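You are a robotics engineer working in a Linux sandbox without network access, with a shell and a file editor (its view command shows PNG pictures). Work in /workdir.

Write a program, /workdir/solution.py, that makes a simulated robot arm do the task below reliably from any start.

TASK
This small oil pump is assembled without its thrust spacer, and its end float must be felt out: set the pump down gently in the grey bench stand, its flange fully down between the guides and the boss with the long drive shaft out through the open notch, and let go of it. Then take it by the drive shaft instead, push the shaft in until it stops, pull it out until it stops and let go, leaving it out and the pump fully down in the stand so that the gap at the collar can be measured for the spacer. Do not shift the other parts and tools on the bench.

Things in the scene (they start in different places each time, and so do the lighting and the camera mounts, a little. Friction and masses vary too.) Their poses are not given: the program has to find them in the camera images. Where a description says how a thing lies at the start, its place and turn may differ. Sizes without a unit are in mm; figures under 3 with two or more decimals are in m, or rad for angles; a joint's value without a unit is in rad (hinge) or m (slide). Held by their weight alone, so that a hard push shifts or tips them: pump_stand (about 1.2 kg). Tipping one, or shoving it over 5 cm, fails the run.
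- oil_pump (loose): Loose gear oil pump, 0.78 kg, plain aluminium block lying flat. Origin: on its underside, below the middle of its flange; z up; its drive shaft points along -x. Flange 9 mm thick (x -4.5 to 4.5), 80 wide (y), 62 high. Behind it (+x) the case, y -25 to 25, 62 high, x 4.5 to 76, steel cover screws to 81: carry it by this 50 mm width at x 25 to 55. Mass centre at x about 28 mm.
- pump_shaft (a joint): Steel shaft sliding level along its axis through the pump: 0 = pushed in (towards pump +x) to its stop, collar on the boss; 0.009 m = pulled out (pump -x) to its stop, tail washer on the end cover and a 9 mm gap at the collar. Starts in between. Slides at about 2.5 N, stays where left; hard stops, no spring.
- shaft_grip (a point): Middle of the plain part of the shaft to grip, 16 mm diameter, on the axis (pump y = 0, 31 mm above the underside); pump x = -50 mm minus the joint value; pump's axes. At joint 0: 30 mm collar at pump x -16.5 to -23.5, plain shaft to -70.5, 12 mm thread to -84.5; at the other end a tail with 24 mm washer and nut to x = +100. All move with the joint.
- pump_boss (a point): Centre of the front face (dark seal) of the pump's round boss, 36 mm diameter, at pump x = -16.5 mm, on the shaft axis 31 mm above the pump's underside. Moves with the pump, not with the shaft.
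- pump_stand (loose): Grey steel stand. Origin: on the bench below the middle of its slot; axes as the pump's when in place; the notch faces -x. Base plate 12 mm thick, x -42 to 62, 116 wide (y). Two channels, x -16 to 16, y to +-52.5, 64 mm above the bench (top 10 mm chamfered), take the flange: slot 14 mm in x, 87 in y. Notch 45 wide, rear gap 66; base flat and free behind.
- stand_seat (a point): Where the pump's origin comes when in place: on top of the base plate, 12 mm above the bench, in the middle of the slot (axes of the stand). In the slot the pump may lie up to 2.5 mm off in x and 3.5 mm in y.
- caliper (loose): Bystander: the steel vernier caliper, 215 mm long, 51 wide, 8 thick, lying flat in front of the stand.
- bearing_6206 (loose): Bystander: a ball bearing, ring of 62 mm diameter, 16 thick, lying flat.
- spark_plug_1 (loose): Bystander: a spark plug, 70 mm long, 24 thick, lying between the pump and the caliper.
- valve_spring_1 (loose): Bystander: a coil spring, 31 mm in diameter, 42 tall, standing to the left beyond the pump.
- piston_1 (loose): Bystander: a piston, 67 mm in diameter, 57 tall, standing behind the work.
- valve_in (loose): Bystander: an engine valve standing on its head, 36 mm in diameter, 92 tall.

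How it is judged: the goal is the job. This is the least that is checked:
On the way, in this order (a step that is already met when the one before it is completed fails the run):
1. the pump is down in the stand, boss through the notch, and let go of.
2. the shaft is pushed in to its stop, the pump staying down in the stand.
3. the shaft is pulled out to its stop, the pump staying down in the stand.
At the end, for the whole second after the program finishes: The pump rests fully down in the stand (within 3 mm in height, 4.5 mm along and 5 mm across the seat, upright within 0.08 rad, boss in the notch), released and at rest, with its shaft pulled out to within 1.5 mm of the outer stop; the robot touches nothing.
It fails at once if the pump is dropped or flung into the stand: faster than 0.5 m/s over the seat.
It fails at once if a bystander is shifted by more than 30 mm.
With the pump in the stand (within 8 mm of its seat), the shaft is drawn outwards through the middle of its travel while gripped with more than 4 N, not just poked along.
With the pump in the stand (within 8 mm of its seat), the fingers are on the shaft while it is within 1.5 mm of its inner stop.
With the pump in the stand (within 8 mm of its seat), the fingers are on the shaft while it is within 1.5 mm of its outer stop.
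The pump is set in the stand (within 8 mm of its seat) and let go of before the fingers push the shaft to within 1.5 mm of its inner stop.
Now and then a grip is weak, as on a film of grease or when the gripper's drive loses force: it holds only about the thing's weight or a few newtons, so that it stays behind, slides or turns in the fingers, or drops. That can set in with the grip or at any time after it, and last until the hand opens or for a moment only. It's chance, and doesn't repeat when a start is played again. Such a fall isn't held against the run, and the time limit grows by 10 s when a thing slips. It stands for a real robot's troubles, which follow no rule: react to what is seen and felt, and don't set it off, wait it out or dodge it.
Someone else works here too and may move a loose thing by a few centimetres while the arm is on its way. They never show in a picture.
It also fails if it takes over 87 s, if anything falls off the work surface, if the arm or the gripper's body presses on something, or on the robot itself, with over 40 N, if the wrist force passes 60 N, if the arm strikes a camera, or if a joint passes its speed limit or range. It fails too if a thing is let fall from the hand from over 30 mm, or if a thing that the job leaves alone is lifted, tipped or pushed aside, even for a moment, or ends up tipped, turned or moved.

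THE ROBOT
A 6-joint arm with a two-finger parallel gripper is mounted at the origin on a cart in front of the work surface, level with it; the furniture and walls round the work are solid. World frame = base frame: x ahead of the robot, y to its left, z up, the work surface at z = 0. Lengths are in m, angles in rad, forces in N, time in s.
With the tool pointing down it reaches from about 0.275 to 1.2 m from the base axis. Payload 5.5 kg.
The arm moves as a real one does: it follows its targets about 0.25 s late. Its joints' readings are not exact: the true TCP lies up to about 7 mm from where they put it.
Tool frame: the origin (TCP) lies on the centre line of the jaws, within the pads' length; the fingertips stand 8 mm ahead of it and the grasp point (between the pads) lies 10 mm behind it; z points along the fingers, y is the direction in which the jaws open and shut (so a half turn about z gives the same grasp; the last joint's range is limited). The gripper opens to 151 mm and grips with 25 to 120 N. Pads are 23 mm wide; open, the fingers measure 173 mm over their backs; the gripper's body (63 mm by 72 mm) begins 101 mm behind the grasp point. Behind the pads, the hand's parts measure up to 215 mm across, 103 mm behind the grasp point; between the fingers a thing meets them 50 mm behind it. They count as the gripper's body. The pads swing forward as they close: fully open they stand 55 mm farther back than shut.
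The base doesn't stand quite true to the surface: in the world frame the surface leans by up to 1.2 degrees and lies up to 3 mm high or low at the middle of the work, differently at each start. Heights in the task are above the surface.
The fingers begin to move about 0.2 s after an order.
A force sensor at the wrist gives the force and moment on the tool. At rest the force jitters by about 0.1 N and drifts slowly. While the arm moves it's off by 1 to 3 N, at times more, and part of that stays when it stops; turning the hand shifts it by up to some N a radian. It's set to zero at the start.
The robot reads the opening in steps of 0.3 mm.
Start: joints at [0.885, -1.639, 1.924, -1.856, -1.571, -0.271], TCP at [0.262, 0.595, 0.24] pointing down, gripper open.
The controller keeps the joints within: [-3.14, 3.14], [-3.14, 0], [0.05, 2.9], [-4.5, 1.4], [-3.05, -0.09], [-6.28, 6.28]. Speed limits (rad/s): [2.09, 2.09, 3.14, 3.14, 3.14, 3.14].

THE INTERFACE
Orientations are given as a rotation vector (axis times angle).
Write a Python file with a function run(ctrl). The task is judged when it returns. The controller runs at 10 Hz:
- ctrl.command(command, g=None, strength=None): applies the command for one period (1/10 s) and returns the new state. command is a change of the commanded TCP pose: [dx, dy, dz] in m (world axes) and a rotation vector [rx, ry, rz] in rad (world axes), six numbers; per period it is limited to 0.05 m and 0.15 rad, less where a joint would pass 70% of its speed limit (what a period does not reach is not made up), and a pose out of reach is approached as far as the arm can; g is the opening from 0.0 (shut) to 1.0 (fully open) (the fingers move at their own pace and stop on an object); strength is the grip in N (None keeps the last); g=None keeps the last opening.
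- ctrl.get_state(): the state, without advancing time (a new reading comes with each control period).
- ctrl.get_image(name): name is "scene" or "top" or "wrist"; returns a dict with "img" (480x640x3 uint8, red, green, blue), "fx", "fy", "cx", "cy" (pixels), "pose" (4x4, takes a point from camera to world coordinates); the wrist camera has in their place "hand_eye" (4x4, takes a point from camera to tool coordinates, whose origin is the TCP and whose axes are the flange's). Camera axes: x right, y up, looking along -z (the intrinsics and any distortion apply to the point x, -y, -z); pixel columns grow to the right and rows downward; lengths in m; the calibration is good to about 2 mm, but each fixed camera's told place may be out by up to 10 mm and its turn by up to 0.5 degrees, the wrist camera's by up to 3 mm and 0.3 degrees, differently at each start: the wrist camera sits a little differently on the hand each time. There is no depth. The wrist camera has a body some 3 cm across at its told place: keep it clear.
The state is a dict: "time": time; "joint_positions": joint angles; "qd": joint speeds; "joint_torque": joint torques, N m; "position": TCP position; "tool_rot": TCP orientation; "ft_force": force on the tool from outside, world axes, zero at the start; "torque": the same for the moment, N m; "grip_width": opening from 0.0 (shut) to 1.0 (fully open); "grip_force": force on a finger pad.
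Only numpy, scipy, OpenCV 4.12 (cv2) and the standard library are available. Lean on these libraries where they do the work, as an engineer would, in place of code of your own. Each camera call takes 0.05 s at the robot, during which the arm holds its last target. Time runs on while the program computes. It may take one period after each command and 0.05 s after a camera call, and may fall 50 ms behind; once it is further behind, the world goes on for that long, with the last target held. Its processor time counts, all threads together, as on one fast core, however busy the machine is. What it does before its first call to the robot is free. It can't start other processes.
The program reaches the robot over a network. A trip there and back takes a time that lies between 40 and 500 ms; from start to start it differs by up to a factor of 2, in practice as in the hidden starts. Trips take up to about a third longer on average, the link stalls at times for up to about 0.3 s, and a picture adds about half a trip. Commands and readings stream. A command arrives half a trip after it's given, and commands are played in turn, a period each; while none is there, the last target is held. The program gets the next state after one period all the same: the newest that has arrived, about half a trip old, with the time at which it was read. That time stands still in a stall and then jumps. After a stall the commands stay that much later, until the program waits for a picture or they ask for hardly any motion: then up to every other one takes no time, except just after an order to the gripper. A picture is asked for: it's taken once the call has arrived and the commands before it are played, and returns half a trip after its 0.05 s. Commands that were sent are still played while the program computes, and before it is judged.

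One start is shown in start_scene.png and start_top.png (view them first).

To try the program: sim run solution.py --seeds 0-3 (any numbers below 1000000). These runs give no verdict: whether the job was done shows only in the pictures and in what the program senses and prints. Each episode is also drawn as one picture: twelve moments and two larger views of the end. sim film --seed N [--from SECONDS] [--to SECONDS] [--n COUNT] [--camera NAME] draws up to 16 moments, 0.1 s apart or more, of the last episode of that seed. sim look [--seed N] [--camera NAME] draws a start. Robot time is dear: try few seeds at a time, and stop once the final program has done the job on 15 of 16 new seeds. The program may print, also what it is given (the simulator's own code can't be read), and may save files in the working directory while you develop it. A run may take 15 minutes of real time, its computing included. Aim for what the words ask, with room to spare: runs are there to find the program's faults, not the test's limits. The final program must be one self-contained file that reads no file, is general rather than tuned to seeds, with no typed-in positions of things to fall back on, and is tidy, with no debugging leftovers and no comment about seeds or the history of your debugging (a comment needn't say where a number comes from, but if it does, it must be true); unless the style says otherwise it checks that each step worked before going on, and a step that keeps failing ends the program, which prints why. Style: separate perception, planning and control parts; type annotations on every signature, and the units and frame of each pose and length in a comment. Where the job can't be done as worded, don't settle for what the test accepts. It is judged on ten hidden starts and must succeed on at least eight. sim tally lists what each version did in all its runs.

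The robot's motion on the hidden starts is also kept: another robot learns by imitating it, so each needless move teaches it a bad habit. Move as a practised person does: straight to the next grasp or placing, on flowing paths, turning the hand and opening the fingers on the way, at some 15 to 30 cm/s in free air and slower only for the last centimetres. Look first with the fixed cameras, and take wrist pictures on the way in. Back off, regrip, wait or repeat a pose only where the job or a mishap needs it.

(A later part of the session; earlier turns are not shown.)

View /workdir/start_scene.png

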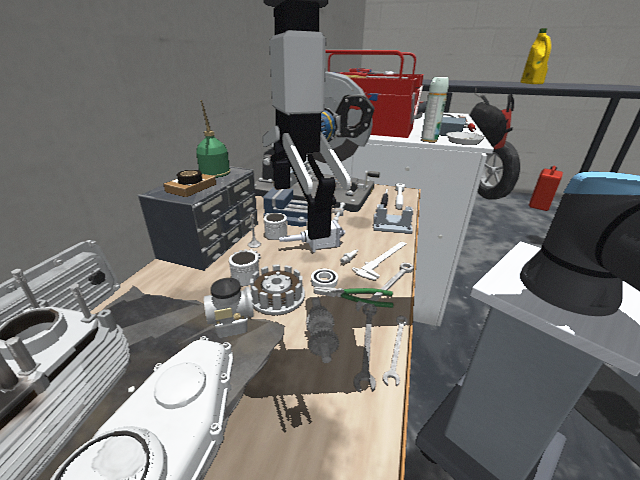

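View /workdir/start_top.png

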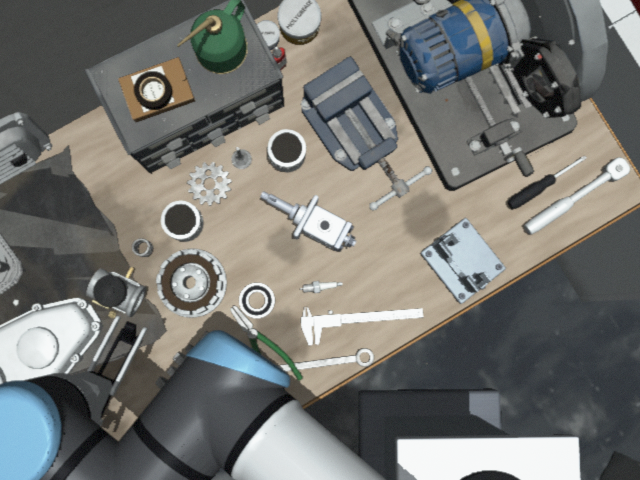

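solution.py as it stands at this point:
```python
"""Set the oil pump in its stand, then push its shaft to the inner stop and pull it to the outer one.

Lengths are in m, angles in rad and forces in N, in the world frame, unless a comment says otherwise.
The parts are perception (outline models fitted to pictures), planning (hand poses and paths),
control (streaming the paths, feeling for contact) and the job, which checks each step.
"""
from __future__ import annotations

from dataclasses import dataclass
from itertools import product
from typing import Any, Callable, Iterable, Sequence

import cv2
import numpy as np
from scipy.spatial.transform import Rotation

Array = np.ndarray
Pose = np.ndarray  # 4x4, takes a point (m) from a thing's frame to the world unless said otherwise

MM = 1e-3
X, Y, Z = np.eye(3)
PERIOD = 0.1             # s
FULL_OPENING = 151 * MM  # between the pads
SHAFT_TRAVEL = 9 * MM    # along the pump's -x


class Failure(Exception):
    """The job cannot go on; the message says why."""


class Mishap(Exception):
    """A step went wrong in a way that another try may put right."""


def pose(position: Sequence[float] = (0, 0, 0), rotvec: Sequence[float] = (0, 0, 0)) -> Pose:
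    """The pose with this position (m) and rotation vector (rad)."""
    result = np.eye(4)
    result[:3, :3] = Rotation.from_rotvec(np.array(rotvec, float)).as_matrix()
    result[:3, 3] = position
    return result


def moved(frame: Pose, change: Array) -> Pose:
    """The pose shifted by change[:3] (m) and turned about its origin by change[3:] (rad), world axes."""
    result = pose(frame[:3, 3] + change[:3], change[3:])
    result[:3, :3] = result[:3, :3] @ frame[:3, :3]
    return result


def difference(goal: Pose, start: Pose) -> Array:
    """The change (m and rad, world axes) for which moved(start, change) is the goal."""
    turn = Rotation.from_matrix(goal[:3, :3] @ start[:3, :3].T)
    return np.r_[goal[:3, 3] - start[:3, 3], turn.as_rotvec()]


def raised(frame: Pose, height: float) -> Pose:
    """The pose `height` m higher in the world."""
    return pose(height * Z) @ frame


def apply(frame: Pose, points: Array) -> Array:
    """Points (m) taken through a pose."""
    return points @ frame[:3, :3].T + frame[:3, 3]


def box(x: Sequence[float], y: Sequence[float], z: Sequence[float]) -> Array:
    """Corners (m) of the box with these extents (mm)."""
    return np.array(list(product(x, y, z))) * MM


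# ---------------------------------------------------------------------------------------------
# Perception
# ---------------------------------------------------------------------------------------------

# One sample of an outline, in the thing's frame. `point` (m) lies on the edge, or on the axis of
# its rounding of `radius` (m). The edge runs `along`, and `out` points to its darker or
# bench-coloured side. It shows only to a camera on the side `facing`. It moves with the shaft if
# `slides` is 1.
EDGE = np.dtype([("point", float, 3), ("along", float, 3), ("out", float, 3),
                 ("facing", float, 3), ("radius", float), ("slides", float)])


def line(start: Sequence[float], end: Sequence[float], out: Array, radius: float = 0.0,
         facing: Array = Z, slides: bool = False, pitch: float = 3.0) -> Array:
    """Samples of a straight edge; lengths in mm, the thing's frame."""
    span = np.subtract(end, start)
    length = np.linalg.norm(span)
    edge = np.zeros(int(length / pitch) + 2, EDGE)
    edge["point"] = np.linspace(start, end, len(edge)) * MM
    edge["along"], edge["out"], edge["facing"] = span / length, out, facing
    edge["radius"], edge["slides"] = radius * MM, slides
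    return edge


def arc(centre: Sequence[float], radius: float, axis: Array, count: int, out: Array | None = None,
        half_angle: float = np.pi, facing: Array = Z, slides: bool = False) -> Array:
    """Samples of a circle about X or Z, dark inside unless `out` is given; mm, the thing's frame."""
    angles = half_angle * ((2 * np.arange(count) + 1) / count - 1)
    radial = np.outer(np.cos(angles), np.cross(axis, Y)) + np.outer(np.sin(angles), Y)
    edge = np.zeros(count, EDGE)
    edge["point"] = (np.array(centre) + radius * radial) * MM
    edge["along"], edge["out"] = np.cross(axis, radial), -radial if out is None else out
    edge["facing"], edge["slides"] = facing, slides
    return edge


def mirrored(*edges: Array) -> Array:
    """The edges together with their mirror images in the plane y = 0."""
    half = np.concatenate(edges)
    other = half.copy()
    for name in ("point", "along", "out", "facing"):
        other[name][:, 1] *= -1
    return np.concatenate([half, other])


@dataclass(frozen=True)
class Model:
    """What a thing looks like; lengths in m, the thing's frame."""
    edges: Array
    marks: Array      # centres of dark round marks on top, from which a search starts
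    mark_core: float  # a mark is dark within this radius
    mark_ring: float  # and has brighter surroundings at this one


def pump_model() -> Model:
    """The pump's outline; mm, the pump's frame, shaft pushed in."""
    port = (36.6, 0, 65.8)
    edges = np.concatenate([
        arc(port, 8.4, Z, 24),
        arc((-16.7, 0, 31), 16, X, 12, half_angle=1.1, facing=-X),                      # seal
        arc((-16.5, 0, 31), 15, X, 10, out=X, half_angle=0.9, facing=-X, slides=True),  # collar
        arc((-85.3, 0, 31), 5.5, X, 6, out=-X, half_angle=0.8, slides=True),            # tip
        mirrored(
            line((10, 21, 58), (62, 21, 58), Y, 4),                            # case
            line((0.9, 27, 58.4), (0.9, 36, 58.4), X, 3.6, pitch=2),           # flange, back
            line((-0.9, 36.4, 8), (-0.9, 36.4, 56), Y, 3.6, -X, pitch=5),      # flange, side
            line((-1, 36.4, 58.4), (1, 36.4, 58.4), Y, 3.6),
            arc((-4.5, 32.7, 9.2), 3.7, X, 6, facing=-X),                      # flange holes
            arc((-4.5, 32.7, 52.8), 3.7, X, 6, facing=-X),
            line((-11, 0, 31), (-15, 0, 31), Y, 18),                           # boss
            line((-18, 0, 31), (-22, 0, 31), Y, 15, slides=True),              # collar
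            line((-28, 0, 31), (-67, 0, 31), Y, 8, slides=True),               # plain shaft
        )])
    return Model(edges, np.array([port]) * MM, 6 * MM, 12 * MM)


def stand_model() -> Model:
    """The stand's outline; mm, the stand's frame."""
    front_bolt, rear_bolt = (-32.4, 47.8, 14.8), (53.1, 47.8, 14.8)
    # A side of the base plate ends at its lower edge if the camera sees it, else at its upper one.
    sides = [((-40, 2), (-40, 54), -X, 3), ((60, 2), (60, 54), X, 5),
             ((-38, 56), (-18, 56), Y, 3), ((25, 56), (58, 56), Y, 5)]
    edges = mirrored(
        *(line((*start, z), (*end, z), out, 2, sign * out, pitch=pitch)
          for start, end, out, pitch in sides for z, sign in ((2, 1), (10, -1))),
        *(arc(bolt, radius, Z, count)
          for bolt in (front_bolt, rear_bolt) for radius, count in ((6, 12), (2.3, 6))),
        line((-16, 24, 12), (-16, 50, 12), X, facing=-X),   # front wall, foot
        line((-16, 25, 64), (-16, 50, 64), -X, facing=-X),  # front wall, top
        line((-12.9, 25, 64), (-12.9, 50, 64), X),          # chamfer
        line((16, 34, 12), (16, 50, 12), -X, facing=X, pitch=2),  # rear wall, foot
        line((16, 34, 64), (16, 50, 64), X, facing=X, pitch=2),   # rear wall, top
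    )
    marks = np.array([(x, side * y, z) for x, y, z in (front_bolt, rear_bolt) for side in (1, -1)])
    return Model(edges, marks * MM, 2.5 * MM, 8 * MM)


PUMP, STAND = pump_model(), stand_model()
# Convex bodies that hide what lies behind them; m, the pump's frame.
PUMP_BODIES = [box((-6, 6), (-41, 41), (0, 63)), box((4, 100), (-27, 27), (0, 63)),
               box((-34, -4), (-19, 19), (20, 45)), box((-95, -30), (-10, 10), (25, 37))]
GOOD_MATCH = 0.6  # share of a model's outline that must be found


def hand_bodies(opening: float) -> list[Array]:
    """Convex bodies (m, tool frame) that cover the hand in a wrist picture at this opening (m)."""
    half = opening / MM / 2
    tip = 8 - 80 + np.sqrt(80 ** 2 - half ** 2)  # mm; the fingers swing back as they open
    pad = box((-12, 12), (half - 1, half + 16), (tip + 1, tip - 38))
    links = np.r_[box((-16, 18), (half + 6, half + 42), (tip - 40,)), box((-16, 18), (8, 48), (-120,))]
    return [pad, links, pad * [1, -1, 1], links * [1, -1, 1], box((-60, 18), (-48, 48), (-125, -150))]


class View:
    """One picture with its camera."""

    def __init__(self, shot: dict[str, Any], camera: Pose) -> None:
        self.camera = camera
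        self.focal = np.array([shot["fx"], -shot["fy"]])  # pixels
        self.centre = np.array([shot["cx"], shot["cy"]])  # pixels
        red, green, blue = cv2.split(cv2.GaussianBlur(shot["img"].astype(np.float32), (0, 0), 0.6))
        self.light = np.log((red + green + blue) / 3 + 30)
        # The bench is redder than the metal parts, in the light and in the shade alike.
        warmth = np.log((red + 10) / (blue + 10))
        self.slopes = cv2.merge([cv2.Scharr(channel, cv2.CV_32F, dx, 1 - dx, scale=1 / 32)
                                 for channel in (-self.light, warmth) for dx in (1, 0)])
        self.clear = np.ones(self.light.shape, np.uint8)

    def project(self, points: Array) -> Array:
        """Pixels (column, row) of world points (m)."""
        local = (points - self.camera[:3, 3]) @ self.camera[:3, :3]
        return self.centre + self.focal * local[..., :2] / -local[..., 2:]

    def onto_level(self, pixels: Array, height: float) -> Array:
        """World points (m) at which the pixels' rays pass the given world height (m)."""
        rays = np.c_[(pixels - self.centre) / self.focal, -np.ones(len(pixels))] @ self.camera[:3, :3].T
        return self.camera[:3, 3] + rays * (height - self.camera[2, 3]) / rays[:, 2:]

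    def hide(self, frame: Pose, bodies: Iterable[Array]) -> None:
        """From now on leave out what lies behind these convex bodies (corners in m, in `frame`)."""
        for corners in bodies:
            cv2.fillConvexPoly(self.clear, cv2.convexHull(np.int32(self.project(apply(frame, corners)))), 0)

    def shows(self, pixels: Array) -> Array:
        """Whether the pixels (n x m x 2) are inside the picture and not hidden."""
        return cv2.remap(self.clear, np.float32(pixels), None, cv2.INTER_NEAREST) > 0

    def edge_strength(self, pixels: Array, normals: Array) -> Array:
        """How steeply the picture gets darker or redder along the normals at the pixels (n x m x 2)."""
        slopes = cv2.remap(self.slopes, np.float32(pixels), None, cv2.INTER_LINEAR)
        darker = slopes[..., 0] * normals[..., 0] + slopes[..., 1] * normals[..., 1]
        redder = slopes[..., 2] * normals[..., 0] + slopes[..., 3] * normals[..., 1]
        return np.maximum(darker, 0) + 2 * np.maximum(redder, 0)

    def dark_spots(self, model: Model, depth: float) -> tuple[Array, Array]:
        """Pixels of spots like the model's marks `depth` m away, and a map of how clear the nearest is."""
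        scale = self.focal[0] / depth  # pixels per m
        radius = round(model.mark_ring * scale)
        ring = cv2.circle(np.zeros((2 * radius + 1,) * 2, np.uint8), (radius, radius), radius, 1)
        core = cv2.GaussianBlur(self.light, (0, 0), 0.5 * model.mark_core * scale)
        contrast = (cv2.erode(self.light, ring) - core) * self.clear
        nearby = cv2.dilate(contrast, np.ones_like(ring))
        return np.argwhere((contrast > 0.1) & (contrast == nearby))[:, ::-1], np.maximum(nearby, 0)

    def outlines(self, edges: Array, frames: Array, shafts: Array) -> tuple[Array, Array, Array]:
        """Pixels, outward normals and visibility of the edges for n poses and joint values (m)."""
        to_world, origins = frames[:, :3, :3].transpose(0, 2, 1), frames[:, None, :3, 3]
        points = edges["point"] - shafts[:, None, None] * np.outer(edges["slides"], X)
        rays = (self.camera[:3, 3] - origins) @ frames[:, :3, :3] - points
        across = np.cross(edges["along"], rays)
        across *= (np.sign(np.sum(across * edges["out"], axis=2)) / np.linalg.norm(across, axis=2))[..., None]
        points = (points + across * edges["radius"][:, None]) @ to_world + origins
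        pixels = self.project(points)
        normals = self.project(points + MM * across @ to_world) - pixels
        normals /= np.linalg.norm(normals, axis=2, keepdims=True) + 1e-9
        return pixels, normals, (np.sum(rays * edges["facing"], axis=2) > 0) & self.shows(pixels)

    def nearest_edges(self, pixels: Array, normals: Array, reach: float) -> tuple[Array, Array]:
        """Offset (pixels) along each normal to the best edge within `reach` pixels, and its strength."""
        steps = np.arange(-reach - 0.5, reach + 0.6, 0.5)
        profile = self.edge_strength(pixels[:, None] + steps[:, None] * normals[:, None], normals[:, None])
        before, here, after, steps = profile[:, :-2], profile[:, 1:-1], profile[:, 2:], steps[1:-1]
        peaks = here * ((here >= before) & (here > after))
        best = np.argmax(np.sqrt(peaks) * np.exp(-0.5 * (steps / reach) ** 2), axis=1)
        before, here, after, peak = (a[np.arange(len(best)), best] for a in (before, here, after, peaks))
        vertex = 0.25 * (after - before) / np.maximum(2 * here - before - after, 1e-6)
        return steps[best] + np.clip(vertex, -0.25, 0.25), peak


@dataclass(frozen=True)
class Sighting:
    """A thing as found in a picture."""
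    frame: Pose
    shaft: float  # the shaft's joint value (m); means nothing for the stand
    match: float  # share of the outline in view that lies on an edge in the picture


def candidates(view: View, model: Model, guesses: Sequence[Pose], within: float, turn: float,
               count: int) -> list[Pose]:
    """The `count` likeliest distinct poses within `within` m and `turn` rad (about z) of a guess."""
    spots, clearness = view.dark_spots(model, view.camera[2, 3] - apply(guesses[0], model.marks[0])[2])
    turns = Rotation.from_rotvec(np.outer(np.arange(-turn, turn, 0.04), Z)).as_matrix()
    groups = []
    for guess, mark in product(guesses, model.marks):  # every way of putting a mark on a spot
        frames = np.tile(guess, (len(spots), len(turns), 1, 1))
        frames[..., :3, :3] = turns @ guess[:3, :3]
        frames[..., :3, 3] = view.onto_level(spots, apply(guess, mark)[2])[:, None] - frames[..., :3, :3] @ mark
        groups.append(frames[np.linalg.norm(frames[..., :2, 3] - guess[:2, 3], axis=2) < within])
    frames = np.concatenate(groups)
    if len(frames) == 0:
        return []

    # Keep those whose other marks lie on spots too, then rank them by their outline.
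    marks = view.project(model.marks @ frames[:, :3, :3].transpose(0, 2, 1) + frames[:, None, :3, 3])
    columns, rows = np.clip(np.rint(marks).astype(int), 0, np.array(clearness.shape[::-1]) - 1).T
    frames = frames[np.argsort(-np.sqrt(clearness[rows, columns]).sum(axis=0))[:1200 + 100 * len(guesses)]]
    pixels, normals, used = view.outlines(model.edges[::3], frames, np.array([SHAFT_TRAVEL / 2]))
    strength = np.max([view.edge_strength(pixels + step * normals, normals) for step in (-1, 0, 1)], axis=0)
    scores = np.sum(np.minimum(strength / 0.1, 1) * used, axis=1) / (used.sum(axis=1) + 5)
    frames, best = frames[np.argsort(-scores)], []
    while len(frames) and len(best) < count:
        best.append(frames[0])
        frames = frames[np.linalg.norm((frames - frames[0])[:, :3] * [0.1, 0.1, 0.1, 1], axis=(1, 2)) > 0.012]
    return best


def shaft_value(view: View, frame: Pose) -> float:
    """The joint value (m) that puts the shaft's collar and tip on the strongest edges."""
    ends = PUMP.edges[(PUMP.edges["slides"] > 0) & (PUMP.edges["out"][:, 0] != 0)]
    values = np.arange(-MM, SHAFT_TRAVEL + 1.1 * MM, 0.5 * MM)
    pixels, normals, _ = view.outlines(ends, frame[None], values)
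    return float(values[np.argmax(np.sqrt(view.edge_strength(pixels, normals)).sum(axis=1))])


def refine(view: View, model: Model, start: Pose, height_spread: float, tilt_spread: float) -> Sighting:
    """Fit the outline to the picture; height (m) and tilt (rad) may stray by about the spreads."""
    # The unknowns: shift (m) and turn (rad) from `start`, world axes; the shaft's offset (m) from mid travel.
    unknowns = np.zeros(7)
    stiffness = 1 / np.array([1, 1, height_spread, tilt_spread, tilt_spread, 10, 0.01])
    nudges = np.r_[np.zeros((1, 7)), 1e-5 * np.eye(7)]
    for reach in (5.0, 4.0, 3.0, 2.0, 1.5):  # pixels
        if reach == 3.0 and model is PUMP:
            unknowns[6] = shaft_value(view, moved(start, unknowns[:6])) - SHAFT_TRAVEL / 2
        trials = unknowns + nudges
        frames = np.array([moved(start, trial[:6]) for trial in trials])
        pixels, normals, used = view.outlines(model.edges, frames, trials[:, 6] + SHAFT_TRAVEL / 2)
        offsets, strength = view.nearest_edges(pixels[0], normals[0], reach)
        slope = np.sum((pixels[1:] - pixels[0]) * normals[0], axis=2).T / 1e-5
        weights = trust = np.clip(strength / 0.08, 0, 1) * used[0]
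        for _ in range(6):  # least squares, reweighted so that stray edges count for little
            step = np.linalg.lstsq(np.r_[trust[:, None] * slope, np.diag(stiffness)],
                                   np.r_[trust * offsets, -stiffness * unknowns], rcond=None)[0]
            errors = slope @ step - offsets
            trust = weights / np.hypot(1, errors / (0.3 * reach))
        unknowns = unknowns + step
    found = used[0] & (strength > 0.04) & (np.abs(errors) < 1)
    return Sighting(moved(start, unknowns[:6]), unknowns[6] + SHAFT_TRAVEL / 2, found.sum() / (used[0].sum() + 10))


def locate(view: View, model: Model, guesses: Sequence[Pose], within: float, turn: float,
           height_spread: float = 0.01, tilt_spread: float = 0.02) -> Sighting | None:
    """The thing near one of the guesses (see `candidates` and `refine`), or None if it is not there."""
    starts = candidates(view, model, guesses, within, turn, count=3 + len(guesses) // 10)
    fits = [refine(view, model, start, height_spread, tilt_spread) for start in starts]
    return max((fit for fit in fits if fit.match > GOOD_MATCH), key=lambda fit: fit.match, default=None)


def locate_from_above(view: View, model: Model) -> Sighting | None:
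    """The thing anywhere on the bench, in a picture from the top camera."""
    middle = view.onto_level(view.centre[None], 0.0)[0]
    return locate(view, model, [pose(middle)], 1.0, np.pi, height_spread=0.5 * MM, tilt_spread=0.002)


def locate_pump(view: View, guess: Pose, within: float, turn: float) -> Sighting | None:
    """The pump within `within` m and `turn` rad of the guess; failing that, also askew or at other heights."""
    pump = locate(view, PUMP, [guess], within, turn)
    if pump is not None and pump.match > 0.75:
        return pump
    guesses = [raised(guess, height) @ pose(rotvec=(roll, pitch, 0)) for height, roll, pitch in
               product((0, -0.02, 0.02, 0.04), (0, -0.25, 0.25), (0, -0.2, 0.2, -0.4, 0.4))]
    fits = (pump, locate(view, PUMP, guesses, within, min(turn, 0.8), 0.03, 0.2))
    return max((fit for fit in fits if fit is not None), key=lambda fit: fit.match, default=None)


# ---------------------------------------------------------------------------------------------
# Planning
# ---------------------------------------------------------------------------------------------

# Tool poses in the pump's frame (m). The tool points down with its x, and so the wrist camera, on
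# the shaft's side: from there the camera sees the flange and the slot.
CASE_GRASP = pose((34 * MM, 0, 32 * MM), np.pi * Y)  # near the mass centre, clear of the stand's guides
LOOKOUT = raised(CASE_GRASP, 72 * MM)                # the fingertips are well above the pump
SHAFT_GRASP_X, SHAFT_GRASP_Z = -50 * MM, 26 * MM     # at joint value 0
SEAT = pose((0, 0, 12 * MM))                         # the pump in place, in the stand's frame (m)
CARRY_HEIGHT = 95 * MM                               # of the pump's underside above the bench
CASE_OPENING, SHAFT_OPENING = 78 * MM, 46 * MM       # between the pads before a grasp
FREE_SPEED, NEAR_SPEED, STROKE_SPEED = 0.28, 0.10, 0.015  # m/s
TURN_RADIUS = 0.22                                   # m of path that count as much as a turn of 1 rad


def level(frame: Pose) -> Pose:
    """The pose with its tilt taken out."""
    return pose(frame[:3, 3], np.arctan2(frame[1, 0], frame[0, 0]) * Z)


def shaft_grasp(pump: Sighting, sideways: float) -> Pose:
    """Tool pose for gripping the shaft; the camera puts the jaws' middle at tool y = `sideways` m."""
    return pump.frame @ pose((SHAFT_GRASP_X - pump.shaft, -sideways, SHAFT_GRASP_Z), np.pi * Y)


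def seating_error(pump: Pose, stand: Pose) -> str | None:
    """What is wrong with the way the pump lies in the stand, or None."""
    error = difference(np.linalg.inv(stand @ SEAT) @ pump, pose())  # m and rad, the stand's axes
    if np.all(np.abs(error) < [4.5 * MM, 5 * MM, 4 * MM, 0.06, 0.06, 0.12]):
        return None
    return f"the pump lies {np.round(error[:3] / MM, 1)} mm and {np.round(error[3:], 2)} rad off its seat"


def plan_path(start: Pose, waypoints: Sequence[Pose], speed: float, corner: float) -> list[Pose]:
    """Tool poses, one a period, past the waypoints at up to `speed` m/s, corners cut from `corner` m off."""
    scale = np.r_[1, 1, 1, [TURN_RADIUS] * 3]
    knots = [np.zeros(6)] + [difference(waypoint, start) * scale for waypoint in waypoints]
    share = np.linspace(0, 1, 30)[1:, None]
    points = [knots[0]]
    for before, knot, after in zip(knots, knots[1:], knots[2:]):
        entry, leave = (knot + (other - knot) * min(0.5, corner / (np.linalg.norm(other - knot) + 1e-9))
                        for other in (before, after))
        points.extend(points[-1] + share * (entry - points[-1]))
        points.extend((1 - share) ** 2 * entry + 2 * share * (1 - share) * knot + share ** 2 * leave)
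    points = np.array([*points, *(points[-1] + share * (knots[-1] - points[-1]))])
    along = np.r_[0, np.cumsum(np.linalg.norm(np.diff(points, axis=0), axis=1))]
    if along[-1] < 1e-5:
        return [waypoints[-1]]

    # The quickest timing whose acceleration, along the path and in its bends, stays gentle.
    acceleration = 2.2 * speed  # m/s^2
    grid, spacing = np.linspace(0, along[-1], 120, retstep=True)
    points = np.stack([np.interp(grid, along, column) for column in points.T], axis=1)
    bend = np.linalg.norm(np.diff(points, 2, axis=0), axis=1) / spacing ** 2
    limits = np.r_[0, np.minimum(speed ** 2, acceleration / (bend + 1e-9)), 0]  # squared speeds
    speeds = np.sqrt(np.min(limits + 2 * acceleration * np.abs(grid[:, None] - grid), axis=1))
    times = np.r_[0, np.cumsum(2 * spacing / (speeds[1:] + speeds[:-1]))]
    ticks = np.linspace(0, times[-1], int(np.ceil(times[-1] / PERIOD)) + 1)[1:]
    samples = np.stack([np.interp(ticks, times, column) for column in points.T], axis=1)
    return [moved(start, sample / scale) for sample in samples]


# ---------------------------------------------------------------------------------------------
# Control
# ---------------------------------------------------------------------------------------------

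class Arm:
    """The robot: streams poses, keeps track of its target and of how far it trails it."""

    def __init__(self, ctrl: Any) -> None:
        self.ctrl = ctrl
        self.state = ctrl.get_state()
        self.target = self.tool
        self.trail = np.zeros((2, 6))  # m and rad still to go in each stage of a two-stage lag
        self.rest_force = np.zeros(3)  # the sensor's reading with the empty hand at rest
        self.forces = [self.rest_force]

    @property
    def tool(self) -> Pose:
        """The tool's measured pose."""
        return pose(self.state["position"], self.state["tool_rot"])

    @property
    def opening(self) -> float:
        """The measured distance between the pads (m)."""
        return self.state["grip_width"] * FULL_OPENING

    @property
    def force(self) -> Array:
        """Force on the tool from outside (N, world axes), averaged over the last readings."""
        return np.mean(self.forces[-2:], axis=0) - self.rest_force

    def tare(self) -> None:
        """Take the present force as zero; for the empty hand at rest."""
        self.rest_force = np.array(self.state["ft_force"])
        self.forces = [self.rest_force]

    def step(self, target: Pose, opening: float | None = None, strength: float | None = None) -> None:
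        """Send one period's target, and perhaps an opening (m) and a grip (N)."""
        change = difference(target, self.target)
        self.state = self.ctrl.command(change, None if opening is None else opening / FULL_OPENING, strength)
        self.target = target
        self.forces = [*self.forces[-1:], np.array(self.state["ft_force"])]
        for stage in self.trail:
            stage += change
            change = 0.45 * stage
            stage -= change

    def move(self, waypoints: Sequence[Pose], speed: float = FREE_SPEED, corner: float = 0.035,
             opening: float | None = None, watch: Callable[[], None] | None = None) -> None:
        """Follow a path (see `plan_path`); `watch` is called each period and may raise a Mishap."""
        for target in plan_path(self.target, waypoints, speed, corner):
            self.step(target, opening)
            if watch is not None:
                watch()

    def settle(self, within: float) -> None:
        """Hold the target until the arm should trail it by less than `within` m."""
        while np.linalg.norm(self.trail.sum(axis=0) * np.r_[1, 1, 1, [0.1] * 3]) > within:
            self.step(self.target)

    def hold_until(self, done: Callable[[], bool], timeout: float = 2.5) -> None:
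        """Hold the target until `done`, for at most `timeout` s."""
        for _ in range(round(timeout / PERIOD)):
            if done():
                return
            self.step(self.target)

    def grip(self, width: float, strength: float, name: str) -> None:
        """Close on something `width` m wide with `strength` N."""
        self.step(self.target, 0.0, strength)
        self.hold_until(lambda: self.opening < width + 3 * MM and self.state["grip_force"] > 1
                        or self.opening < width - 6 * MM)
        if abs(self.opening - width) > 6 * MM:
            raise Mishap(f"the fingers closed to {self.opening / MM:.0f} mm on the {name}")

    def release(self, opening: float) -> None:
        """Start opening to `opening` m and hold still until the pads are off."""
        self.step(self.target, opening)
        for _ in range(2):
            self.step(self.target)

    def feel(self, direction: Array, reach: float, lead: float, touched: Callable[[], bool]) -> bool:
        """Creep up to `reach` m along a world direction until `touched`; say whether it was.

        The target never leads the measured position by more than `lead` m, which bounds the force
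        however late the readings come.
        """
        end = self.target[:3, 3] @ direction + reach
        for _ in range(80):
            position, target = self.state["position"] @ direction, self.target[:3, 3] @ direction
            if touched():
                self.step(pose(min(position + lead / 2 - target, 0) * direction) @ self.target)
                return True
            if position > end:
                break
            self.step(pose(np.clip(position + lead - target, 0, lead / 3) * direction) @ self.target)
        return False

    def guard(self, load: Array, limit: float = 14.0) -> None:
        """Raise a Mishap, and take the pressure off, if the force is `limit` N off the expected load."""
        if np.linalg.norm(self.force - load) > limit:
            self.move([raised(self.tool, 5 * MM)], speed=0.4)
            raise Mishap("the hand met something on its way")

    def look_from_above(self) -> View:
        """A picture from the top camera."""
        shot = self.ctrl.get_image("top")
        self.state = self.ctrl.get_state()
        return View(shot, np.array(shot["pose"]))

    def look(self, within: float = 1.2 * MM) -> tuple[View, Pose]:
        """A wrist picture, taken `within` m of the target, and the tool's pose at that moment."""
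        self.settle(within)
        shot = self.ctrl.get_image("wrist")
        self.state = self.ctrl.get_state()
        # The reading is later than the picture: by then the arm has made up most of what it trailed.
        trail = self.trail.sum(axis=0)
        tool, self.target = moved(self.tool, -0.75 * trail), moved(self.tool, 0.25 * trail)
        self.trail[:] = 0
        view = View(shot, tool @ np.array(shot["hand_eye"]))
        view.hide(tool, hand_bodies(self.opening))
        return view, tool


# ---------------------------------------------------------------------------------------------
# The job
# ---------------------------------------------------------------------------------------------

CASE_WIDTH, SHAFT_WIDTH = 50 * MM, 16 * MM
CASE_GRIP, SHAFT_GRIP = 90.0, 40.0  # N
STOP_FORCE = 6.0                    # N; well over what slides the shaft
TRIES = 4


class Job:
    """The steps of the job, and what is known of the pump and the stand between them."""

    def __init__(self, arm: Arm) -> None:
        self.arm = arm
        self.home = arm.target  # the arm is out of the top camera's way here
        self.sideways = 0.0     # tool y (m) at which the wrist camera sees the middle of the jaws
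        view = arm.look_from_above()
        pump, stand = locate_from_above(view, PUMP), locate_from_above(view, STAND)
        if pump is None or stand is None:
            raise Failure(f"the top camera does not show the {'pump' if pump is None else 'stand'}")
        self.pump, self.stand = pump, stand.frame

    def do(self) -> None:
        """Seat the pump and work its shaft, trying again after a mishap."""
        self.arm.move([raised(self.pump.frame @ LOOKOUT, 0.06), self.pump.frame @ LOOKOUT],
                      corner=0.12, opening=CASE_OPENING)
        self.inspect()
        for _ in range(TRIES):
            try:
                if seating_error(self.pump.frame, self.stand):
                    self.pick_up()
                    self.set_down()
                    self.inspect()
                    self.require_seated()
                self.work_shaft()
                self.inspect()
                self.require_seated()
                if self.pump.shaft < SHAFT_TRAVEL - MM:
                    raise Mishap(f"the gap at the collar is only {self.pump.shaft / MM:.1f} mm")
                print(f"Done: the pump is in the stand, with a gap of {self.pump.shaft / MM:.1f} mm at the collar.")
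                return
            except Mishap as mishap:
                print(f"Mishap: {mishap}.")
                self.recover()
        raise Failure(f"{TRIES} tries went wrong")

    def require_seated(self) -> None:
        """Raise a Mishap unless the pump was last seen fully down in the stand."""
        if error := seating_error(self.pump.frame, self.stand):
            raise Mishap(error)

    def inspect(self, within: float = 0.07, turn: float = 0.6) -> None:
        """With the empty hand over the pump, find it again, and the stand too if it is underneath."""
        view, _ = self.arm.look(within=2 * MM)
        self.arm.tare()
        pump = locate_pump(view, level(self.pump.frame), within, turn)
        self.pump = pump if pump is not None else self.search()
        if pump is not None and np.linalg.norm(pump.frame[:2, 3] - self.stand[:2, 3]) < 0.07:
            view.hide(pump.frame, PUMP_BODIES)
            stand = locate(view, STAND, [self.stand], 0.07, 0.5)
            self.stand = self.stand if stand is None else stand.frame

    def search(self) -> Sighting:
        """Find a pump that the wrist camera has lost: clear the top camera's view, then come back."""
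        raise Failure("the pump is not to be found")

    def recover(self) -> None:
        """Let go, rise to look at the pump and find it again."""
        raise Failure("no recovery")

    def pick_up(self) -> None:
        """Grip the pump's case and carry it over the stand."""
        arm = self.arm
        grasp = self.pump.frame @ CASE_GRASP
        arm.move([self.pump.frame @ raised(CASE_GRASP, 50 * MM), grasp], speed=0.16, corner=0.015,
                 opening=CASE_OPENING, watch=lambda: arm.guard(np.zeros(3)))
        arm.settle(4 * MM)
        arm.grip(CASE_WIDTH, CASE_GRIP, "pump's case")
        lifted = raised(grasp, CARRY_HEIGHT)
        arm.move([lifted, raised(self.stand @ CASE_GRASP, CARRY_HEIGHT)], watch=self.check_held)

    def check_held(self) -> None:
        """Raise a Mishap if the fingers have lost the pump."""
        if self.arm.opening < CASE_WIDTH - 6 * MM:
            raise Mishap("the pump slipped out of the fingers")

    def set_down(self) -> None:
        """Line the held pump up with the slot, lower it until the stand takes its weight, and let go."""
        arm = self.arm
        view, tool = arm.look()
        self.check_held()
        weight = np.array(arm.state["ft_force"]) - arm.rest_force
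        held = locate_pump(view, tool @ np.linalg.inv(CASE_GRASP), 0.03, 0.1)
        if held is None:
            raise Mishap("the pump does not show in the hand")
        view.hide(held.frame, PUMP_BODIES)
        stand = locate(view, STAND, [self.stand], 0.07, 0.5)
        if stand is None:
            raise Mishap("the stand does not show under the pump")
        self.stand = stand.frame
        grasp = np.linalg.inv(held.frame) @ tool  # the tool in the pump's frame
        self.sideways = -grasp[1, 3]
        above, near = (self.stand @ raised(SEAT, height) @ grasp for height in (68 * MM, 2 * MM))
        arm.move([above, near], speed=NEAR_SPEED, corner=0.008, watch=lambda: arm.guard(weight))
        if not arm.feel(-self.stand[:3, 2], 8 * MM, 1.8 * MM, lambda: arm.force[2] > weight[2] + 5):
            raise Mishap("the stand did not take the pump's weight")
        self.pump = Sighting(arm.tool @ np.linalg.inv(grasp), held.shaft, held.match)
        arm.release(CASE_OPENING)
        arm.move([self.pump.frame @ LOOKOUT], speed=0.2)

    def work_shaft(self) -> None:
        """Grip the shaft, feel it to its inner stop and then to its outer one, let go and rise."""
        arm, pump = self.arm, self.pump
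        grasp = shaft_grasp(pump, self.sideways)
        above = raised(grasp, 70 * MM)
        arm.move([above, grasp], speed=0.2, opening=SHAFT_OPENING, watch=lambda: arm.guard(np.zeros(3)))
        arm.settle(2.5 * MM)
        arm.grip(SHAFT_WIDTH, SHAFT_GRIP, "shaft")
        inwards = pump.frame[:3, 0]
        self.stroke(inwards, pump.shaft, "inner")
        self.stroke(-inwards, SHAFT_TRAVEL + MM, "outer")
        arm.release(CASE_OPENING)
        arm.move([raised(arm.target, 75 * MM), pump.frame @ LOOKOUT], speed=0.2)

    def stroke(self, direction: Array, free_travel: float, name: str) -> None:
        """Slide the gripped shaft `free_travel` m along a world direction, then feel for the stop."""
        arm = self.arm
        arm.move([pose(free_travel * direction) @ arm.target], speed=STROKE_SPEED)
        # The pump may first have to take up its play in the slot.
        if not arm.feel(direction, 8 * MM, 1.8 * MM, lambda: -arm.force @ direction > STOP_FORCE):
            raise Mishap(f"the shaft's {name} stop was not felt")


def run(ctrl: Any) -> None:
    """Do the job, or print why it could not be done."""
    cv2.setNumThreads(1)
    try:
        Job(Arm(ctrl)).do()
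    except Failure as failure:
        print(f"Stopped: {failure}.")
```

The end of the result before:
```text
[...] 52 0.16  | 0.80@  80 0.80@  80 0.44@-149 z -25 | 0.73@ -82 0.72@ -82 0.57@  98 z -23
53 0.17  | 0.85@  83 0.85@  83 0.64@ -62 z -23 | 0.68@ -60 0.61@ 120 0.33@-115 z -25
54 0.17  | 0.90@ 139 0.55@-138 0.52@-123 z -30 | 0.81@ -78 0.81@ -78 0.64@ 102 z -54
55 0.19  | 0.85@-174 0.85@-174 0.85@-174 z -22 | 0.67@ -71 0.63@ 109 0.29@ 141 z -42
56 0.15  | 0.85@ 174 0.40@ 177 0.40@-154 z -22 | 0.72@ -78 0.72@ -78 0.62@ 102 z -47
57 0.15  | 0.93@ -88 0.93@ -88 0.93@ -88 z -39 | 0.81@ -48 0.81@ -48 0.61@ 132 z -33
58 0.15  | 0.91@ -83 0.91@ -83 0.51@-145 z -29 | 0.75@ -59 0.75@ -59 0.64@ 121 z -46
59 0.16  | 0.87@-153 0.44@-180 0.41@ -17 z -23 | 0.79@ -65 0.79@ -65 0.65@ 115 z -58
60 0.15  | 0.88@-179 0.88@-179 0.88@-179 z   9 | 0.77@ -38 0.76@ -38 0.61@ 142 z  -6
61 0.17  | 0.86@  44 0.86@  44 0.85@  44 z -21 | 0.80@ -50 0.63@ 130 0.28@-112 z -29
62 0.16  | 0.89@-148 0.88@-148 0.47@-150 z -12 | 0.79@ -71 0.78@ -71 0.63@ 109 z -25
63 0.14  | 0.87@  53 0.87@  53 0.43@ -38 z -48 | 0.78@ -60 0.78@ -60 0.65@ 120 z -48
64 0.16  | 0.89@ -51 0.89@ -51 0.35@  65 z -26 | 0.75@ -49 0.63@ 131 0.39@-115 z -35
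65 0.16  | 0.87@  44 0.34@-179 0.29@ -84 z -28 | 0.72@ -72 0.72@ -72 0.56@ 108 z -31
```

```bash
cd /workdir; python3 - <<'E'
s=open('solution.py').read()
s=s.replace('''        line((-16, 24, 12), (-16, 50, 12), X, facing=-X),   # front wall, foot
        line((-16, 25, 64), (-16, 50, 64), -X, facing=-X),  # front wall, top
        line((-12.9, 25, 64), (-12.9, 50, 64), X),          # chamfer
        line((16, 34, 12), (16, 50, 12), -X, facing=X, pitch=2),  # rear wall, foot
        line((16, 34, 64), (16, 50, 64), X, facing=X, pitch=2),   # rear wall, top
''','''        line((-16, 24, 12), (-16, 50, 12), X, facing=-X),            # front wall, foot
        line((-16, 25, 64), (-16, 50, 64), -X, facing=-X, pitch=2),  # front wall, top
        line((-12.9, 25, 64), (-12.9, 50, 64), X, pitch=2),          # chamfer
        line((16, 34, 12), (16, 50, 12), -X, facing=X, pitch=2),     # rear wall, foot
        line((16, 34, 64), (16, 50, 64), X, facing=X, pitch=1.5),    # rear wall, top
''')
s=s.replace("GOOD_MATCH = 0.6 ","GOOD_MATCH = 0.55 ")
a=s.index("def locate_from_above("); b=s.index("def locate_pump(")
s=s[:a]+'''def locate_from_above(view: View, model: Model) -> Sighting | None:
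    """The thing anywhere on the bench, in a picture from the top camera."""
    middle = view.onto_level(view.centre[None], 0.0)[0]
    fit = locate(view, model, [pose(middle)], 1.0, np.pi, height_spread=0.05, tilt_spread=0.002)
    if fit is None:
        return None
    # From so far off the size tells the height badly: slide the fit along its ray onto the bench.
    frame = fit.frame.copy()
    frame[:3, 3] = view.onto_level(view.project(frame[None, :3, 3]), 0.0)[0]
    return replace(fit, frame=frame)


'''+s[b:]
s=s.replace("import dataclass","import dataclass, replace")
s=s.replace("for _ in range(80):","for _ in range(30 + round(10 * reach / lead)):")
a=s.index("class Job:"); b=s.index("def run(")
s=s[:a]+'''class Job:
    """The steps of the job, and what is known of the pump and the stand between them."""

    def __init__(self, arm: Arm) -> None:
        self.arm = arm
        self.home = arm.target  # the arm is out of the top camera's way here
        self.sideways = 0.0     # tool y (m) at which the wrist camera sees the middle of the jaws
        self.holding = False
        self.pump, self.stand = self.survey()
        self.free_place = self.pump.frame  # where the pump can be laid down again

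    def do(self) -> None:
        """Seat the pump and work its shaft, trying again after a mishap."""
        self.approach()
        self.free_place = self.pump.frame
        for attempt in range(1, TRIES + 1):
            try:
                if self.holding or seating_error(self.pump.frame, self.stand):
                    self.seat_pump()
                self.work_shaft()
                print(f"Done: the pump is in the stand with a gap of {self.pump.shaft / MM:.1f} mm at the collar.")
                return
            except Mishap as mishap:
                print(f"Try {attempt}: {mishap}.")
                self.recover()
        raise Failure(f"{TRIES} tries went wrong")

    # Looking

    def survey(self) -> tuple[Sighting, Pose]:
        """The pump and the stand as the top camera sees them."""
        view = self.arm.look_from_above()
        pump, stand = locate_from_above(view, PUMP), locate_from_above(view, STAND)
        if pump is None or stand is None:
            raise Failure(f"the top camera does not show the {'pump' if pump is None else 'stand'} upright")
        return pump, stand.frame

    def inspect(self, within: float = 0.08, turn: float = 0.8) -> bool:
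        """With the empty hand over the pump, find it again, and the stand if near; say whether it shows."""
        view, _ = self.arm.look(within=2 * MM)
        self.arm.tare()
        pump = locate_pump(view, level(self.pump.frame), within, turn)
        if pump is None:
            return False
        self.pump = pump
        if np.linalg.norm(pump.frame[:2, 3] - self.stand[:2, 3]) < 0.08:
            view.hide(pump.frame, PUMP_BODIES)
            stand = locate(view, STAND, [self.stand], 0.08, 0.8)
            self.stand = self.stand if stand is None else stand.frame
        return True

    def check_seated(self) -> None:
        """Raise a Mishap unless the wrist camera shows the pump fully down in the stand."""
        if not self.inspect():
            raise Mishap("the pump does not show in the stand")
        if error := seating_error(self.pump.frame, self.stand):
            raise Mishap(error)

    def check_held(self) -> None:
        """Raise a Mishap if the fingers have lost the pump, which should then lie below them."""
        if self.arm.opening < CASE_WIDTH - 6 * MM:
            below = level(self.arm.tool @ np.linalg.inv(CASE_GRASP))
            below[2, 3] = self.free_place[2, 3]
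            self.pump, self.holding = replace(self.pump, frame=below), False
            raise Mishap("the pump slipped out of the fingers")

    # Handling the pump

    def approach(self) -> None:
        """Come in over the pump from afar and take a close look at it."""
        lookout = self.pump.frame @ LOOKOUT
        self.arm.move([raised(lookout, 0.06), lookout], corner=0.12, opening=CASE_OPENING)
        if not self.inspect():
            self.look_wider()

    def seat_pump(self) -> None:
        """Carry the pump to the stand, lower it into the slot, let go and check how it lies."""
        if not self.holding:
            self.grip_case()
        grasp = self.line_up()
        self.lower(self.stand @ SEAT, grasp, 2 * MM)
        self.arm.move([self.pump.frame @ LOOKOUT], speed=0.2)
        self.check_seated()

    def grip_case(self) -> None:
        """Take the pump by its case."""
        arm = self.arm
        arm.move([self.pump.frame @ raised(CASE_GRASP, 50 * MM), self.pump.frame @ CASE_GRASP],
                 speed=0.16, corner=0.015, watch=arm.guard)
        arm.settle(4 * MM)
        arm.grip(CASE_WIDTH, CASE_GRIP, "pump's case")
        self.holding = True

    def carry_to(self, place: Pose, grasp: Pose = CASE_GRASP) -> None:
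        """Lift the held pump clear and bring it over a place on the bench; `grasp` is in the pump's frame."""
        goal = raised(place, CARRY_HEIGHT) @ grasp
        lift = max(goal[2, 3] - self.arm.target[2, 3], 0.0)
        self.arm.move([raised(self.arm.target, lift), goal], watch=self.check_held)

    def line_up(self) -> Pose:
        """Bring the pump over the stand and see both in one picture; return the tool in the pump's frame."""
        place = self.stand
        for _ in range(3):
            self.carry_to(place)
            view, tool = self.arm.look()
            self.check_held()
            self.arm.weigh()
            held = locate_pump(view, tool @ np.linalg.inv(CASE_GRASP), 0.04, 0.1)
            grasp = CASE_GRASP if held is None else np.linalg.inv(held.frame) @ tool
            slip = difference(grasp, CASE_GRASP)
            if held is None or np.linalg.norm(slip[3:]) > 0.1 or abs(slip[0]) > 8 * MM or slip[2] > 15 * MM:
                self.lay_down(grasp, 40 * MM if held is None else 4 * MM)
                raise Mishap("the pump has slipped in the fingers")
            self.sideways = -grasp[1, 3]
            view.hide(held.frame, PUMP_BODIES)
            stand = locate(view, STAND, [self.stand], 0.08, np.pi)
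            if stand is None:
                place = raised(place, 0.03) @ pose(0.04 * X)  # uncovers a stand that lies farther back
                continue
            self.stand = stand.frame
            offset = difference(self.stand, place)
            if np.linalg.norm(offset[:2]) < 0.05 and abs(offset[5]) < 0.6:
                return grasp
            place = self.stand
        self.lay_down(grasp, 4 * MM)
        raise Mishap("the stand does not show under the pump")

    def lay_down(self, grasp: Pose, doubt: float) -> None:
        """Put the held pump back where it came from (see `lower`)."""
        self.carry_to(self.free_place, grasp)
        self.lower(self.free_place, grasp, doubt)

    def lower(self, place: Pose, grasp: Pose, doubt: float) -> None:
        """Lower the pump onto a place, feeling the last `doubt` m, and let go; `grasp` is in its frame."""
        arm = self.arm

        def watch() -> None:
            self.check_held()
            arm.guard()

        arm.move([place @ raised(grasp, height) for height in (68 * MM, doubt)],
                 speed=NEAR_SPEED, corner=0.008, watch=watch)
        landed = arm.feel(-place[:3, 2], doubt + 6 * MM, lambda: arm.force[2] > LANDING_FORCE)
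        self.check_held()
        if not landed:
            raise Mishap("nothing took the pump's weight")
        self.pump, self.holding = replace(self.pump, frame=arm.tool @ np.linalg.inv(grasp)), False
        arm.release(CASE_OPENING)

    # Working the shaft

    def work_shaft(self) -> None:
        """Grip the shaft, feel it to its inner stop and then to its outer one, let go and check the gap."""
        arm, pump = self.arm, self.pump
        grasp = shaft_grasp(pump, self.sideways)
        arm.move([raised(grasp, 70 * MM), grasp], speed=0.2, opening=SHAFT_OPENING, watch=arm.guard)
        arm.settle(2.5 * MM)
        arm.grip(SHAFT_WIDTH, SHAFT_GRIP, "shaft")
        inwards = pump.frame[:3, 0]
        self.stroke(inwards, pump.shaft, "inner")
        self.stroke(-inwards, SHAFT_TRAVEL + MM, "outer")
        arm.release(CASE_OPENING)
        arm.move([raised(arm.target, 75 * MM), pump.frame @ LOOKOUT], speed=0.2)
        self.check_seated()
        if self.pump.shaft < SHAFT_TRAVEL - MM:
            raise Mishap(f"the gap at the collar is only {self.pump.shaft / MM:.1f} mm")

    def stroke(self, direction: Array, free_travel: float, name: str) -> None:
        """Slide the gripped shaft `free_travel` m along a world direction, then feel for the stop."""
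        arm = self.arm
        arm.move([pose(free_travel * direction) @ arm.target], speed=STROKE_SPEED)
        # The pump may first have to take up its play in the slot.
        if not arm.feel(direction, 8 * MM, lambda: -arm.force @ direction > STOP_FORCE):
            raise Mishap(f"the shaft's {name} stop was not felt")

    # After a mishap

    def recover(self) -> None:
        """Unless the pump is still in the hand, let go and find out where it lies."""
        if not self.holding:
            self.arm.release(CASE_OPENING)
            self.look_wider()

    def look_wider(self) -> None:
        """Find the pump from higher up or, failing that, with the top camera."""
        for last_resort in (False, True):
            if last_resort:
                self.rise_and_go(self.home)
                self.pump, self.stand = self.survey()
            self.rise_and_go(raised(level(self.pump.frame) @ LOOKOUT, 0.07))
            if self.inspect(0.15, np.pi):
                return
        raise Failure("the wrist camera does not show the pump upright")

    def rise_and_go(self, goal: Pose) -> None:
        """Go straight up to the goal's height, then over to it."""
        self.arm.move([raised(self.arm.target, max(goal[2, 3] - self.arm.target[2, 3], 0.0)), goal])


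'''+s[b:]
s=s.replace('''STOP_FORCE = 6.0 ''','''LANDING_FORCE = 5.0                 # N; most of the pump's weight
STOP_FORCE = 6.0 ''')
s=s.replace("self.arm.weigh()","self.arm.tare()")
s=s.replace('"""Take the present force as zero; for the empty hand at rest."""','"""Take the present force, with the weight of what is held, as zero; the arm must be at rest."""')
s=s.replace("# the sensor's reading with the empty hand at rest","# N; the sensor's reading at rest")
s=s.replace("def feel(self, direction: Array, reach: float, lead: float, touched: Callable[[], bool]) -> bool:","def feel(self, direction: Array, reach: float, touched: Callable[[], bool], lead: float = 1.8 * MM) -> bool:")
s=s.replace('''def guard(self, load: Array, limit: float = 14.0) -> None:
        """Raise a Mishap, and take the pressure off, if the force is `limit` N off the expected load."""
        if np.linalg.norm(self.force - load) > limit:''','''def guard(self, limit: float = 14.0) -> None:
        """Take the pressure off and raise a Mishap if the force is over `limit` N."""
        if np.linalg.norm(self.force) > limit:''')
open('solution.py','w').write(s)
E
cat > dev/tail.py <<'E'

# ---- development logging ----
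import pickle, os, sys
class Rec:
    def __init__(s,c): s.c=c; s.log=[]; s.pics=[]
    def get_state(s): return s.c.get_state()
    def command(s,a,g=None,st=None):
        r=s.c.command(a,g,st); f=sys._getframe(); names=[]
        while f: names.append(f.f_code.co_name); f=f.f_back
        s.log.append((r,np.array(a),g,names[2:4])); return r
    def get_image(s,n):
        r=s.c.get_image(n); s.pics.append((n,r,s.c.get_state())); return r
def _show(s): return 'None' if s is None else f'{np.round(s.frame[:3,3]*1e3,1).tolist()} yaw {np.degrees(np.arctan2(s.frame[1,0],s.frame[0,0])):.2f} n {np.round(np.degrees(s.frame[:2,2]),2)} j {s.shaft*1e3:.2f} m {s.match:.2f}'
_run=run; _locate=locate; _se=seating_error
def run(ctrl):
    global locate, seating_error
    r=Rec(ctrl); fits=[]
    def locate(view,model,*a,**k):
        x=_locate(view,model,*a,**k); fits.append((len(r.pics)-1,model is PUMP,view.camera,view.clear.copy(),None if x is None else (x.frame,x.shaft,x.match)))
        print(f"{ctrl.get_state()['time']:.1f}",'pump ' if model is PUMP else 'stand',_show(x)); return x
    def seating_error(p,s):
        e=difference(np.linalg.inv(s@SEAT)@p,pose())
        if np.linalg.norm(e[:3])<.05: print('   seat err',np.round(e[:3]*1e3,1),np.round(np.degrees(e[3:]),2))
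        return _se(p,s)
    try: _run(r)
    finally:
        tag='%d'%(abs(r.pics[0][1]['pose'][0][3])*1e7%100000); print('tag',tag)
        pickle.dump(dict(log=r.log,pics=r.pics,fits=fits),open(f'/workdir/data/run_{tag}.pkl','wb'))
E
cat > dev/go.sh <<'E'
cd /workdir; cat solution.py dev/tail.py $2 > dev/logged.py; sim run dev/logged.py --seeds $1
E
cat > dev/log.py <<'E'
import pickle,sys,numpy as np
from scipy.spatial.transform import Rotation as R
d=pickle.load(open(f'/workdir/data/run_{sys.argv[1]}.pkl','rb')); a,b=float(sys.argv[2]),float(sys.argv[3])
p0=None
for s,c,g,n in d['log']:
    if a<=s['time']<=b:
        if p0 is None: p0=s['position']; y=R.from_rotvec(s['tool_rot']).as_matrix(); y=R.from_euler('z',np.arctan2(-y[1,0],-y[0,0])).as_matrix()
        print(f"{s['time']:.2f} {n[0][:6]:6} cmd",np.round(c[:3]@y*1e3,1),'pos',np.round((s['position']-p0)@y*1e3,1),'F',np.round(s['ft_force']@y,1),'w %.1f %.0f'%(s['grip_width']*151,s['grip_force']))
E
bash dev/go.sh 0-1
```

```text
seed 0: stopped at 87.00 s: out of time (87.0 s, 1.43 s of it while the program computed)
  peaks (forces smoothed over 0.04 s; joint_speed as a share of its limit): {'wrist_N': 22.22, 'joint_speed': 0.38}
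  printed:
    0.5 pump  [520.9, 322.1, -24.1] yaw -98.63 n [ 0. -0.] j 8.13 m 0.90
    0.6 stand [448.6, 74.4, -19.1] yaw -52.78 n [-0.  0.] j 4.50 m 0.82
    4.2 pump  [516.4, 320.5, 5.7] yaw -98.37 n [-0.04 -0.64] j 6.10 m 0.95
    9.7 pump  [448.2, 78.6, 92.9] yaw -52.92 n [-0.01  0.29] j 3.88 m 0.69
    9.8 pump  [448.0, 78.6, 93.2] yaw -52.96 n [0.11 0.38] j 6.26 m 0.73
    9.8 stand [449.0, 74.9, 1.6] yaw -52.66 n [0.36 0.1 ] j 4.50 m 0.94
    15.6 pump  [449.4, 75.4, 12.3] yaw -53.01 n [-0.23 -0.33] j 6.25 m 0.73
    15.8 pump  [449.4, 75.5, 12.2] yaw -52.95 n [-0.25 -0.46] j 6.25 m 0.72
    15.8 stand [448.8, 74.7, 1.7] yaw -52.47 n [-0.28 -0.43] j 4.50 m 0.95
       seat err [-0.2  1.  -1.4] [-0.1  -0.05 -0.53]
    Try 1: the shaft's outer stop was not felt.
    32.7 pump  [445.1, 80.3, 10.3] yaw -52.62 n [-0.43 -0.48] j 2.37 m 0.71
    32.9 pump  [448.7, 73.4, 5.3] yaw -52.63 n [-3.46  5.34] j 4.94 m 0.77
    32.9 stand [445.7, 78.3, 1.4] yaw -52.77 n [-0.49 -0.46] j 4.50 m 0.94
       seat err [ 5.7 -0.5 -8.1] [-1.15 -6.43  0.15]
    37.8 pump  None
    37.9 pump  [442.5, 83.5, 104.1] yaw -52.89 n [ 2.99 -5.42] j 9.32 m 0.78
    Try 2: the pump has slipped in the fingers.
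    46.8 pump  [515.7, 319.9, 2.5] yaw -98.21 n [-0.06 -0.8 ] j 9.21 m 0.95
    52.9 pump  [445.2, 79.9, 97.9] yaw -52.88 n [-0.46 -0.16] j 4.10 m 0.68
    53.0 pump  [445.2, 79.9, 97.9] yaw -52.89 n [-0.45 -0.12] j 4.10 m 0.68
    53.0 stand [446.6, 78.6, 2.1] yaw -52.90 n [-0.35 -0.54] j 4.50 m 0.93
    59.0 pump  [446.6, 78.2, 12.2] yaw -52.80 n [-0.27 -0.27] j 9.44 m 0.77
    59.1 stand [446.3, 78.1, 1.5] yaw -52.86 n [-0.43 -0.56] j 4.50 m 0.92
       seat err [ 0.1  0.4 -1.2] [-0.3  -0.13  0.06]
    Try 3: the shaft's outer stop was not felt.
    76.1 pump  [442.1, 83.0, 10.7] yaw -52.41 n [-0.35 -0.49] j 2.37 m 0.67
    76.4 pump  [441.9, 84.9, 9.7] yaw -52.12 n [-0.2  -2.84] j 2.27 m 0.69
    76.4 stand [443.3, 81.3, 1.4] yaw -52.59 n [-0.62 -0.55] j 4.50 m 0.93
       seat err [-3.7  1.2 -3.8] [1.07 2.08 0.42]
    Try 4: the shaft's inner stop was not felt.
    tag 56224
seed 1: stopped at 87.00 s: out of time (87.0 s, 1.86 s of it while the program computed)
  peaks (forces smoothed over 0.04 s; joint_speed as a share of its limit): {'wrist_N': 20.49, 'joint_speed': 0.41}
  printed:
    0.5 pump  [503.9, 309.8, -21.6] yaw 46.08 n [-0. -0.] j 5.49 m 0.86
    0.6 stand [467.3, 32.3, -29.3] yaw -39.47 n [-0.01  0.01] j 4.50 m 0.73
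    5.1 pump  [515.7, 297.6, 0.1] yaw 45.91 n [ 0.77 -0.  ] j 5.19 m 0.88
    11.2 pump  [464.3, 37.6, 94.8] yaw -39.59 n [-0.02  0.29] j 5.10 m 0.79
    11.3 stand [476.6, 21.2, 3.4] yaw -39.39 n [ 0.12 -0.29] j 4.50 m 0.82
    17.9 pump  [477.2, 20.7, 11.5] yaw -39.48 n [ 0.55 -0.06] j 3.41 m 0.68
    18.1 pump  [476.7, 20.9, 11.5] yaw -39.57 n [ 1.12 -0.23] j 4.99 m 0.73
    18.1 stand [476.1, 21.0, 2.4] yaw -39.58 n [ 0.42 -0.11] j 4.50 m 0.85
       seat err [ 0.5  0.3 -2.8] [-0.35  0.62  0.01]
    Try 1: the shaft's outer stop was not felt.
    33.8 pump  [470.9, 25.2, 10.2] yaw -39.44 n [ 0.73 -0.05] j 2.56 m 0.66
    34.0 pump  [469.9, 25.6, 9.6] yaw -39.61 n [ 1.99 -0.53] j 2.51 m 0.69
    34.0 stand [472.4, 23.8, 2.9] yaw -39.47 n [ 0.43 -0.21] j 4.50 m 0.87
       seat err [-3.1 -0.2 -5.3] [-0.74  1.41 -0.13]
    38.9 pump  [472.2, 21.5, 99.8] yaw -39.49 n [-0.84  0.5 ] j 3.65 m 0.68
    38.9 pump  [472.2, 21.4, 99.9] yaw -39.48 n [-0.95  0.59] j 3.61 m 0.67
    38.9 stand [473.0, 23.5, 2.5] yaw -39.66 n [ 0.2  -0.47] j 4.50 m 0.90
    45.1 pump  [473.3, 22.5, 11.4] yaw -39.59 n [ 0.58 -0.02] j 9.69 m 0.74
    45.3 pump  [473.2, 22.5, 11.3] yaw -39.63 n [ 0.72 -0.02] j 9.70 m 0.75
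    45.3 stand [472.9, 23.5, 2.4] yaw -39.64 n [ 0.37 -0.13] j 4.50 m 0.86
       seat err [ 0.9 -0.6 -3.1] [-0.31  0.19  0.01]
    Try 2: the shaft's outer stop was not felt.
    61.3 pump  [467.1, 27.0, 10.3] yaw -39.40 n [ 0.6  -0.11] j 2.56 m 0.68
    61.6 pump  [465.3, 27.8, 9.5] yaw -39.73 n [ 2.68 -0.98] j 2.43 m 0.70
    61.6 stand [469.1, 26.4, 2.6] yaw -39.49 n [ 0.39 -0.05] j 4.50 m 0.89
       seat err [-3.8 -1.4 -5.1] [-0.75  2.36 -0.21]
    66.5 pump  [469.2, 24.0, 99.6] yaw -39.45 n [-1.48  0.88] j 3.34 m 0.66
    66.5 pump  [469.3, 23.8, 99.7] yaw -39.44 n [-1.64  1.05] j 3.32 m 0.66
    66.6 stand [469.4, 26.2, 2.3] yaw -39.63 n [0.55 0.06] j 4.50 m 0.91
    72.8 pump  [470.1, 25.4, 11.8] yaw -39.64 n [0.48 0.16] j 9.73 m 0.75
    73.1 pump  [469.8, 25.4, 11.5] yaw -39.70 n [0.78 0.12] j 9.67 m 0.75
    73.1 stand [469.4, 26.2, 2.5] yaw -39.63 n [ 0.59 -0.14] j 4.50 m 0.86
       seat err [ 1.  -0.2 -2.8] [-0.15 -0.28 -0.  ]
    Try 3: the shaft's outer stop was not felt.
    tag 24518
seed 0 drawn, picture: /workdir/pics/film_5_0.png
seed 1 drawn, picture: /workdir/pics/film_5_1.png
2 run
```

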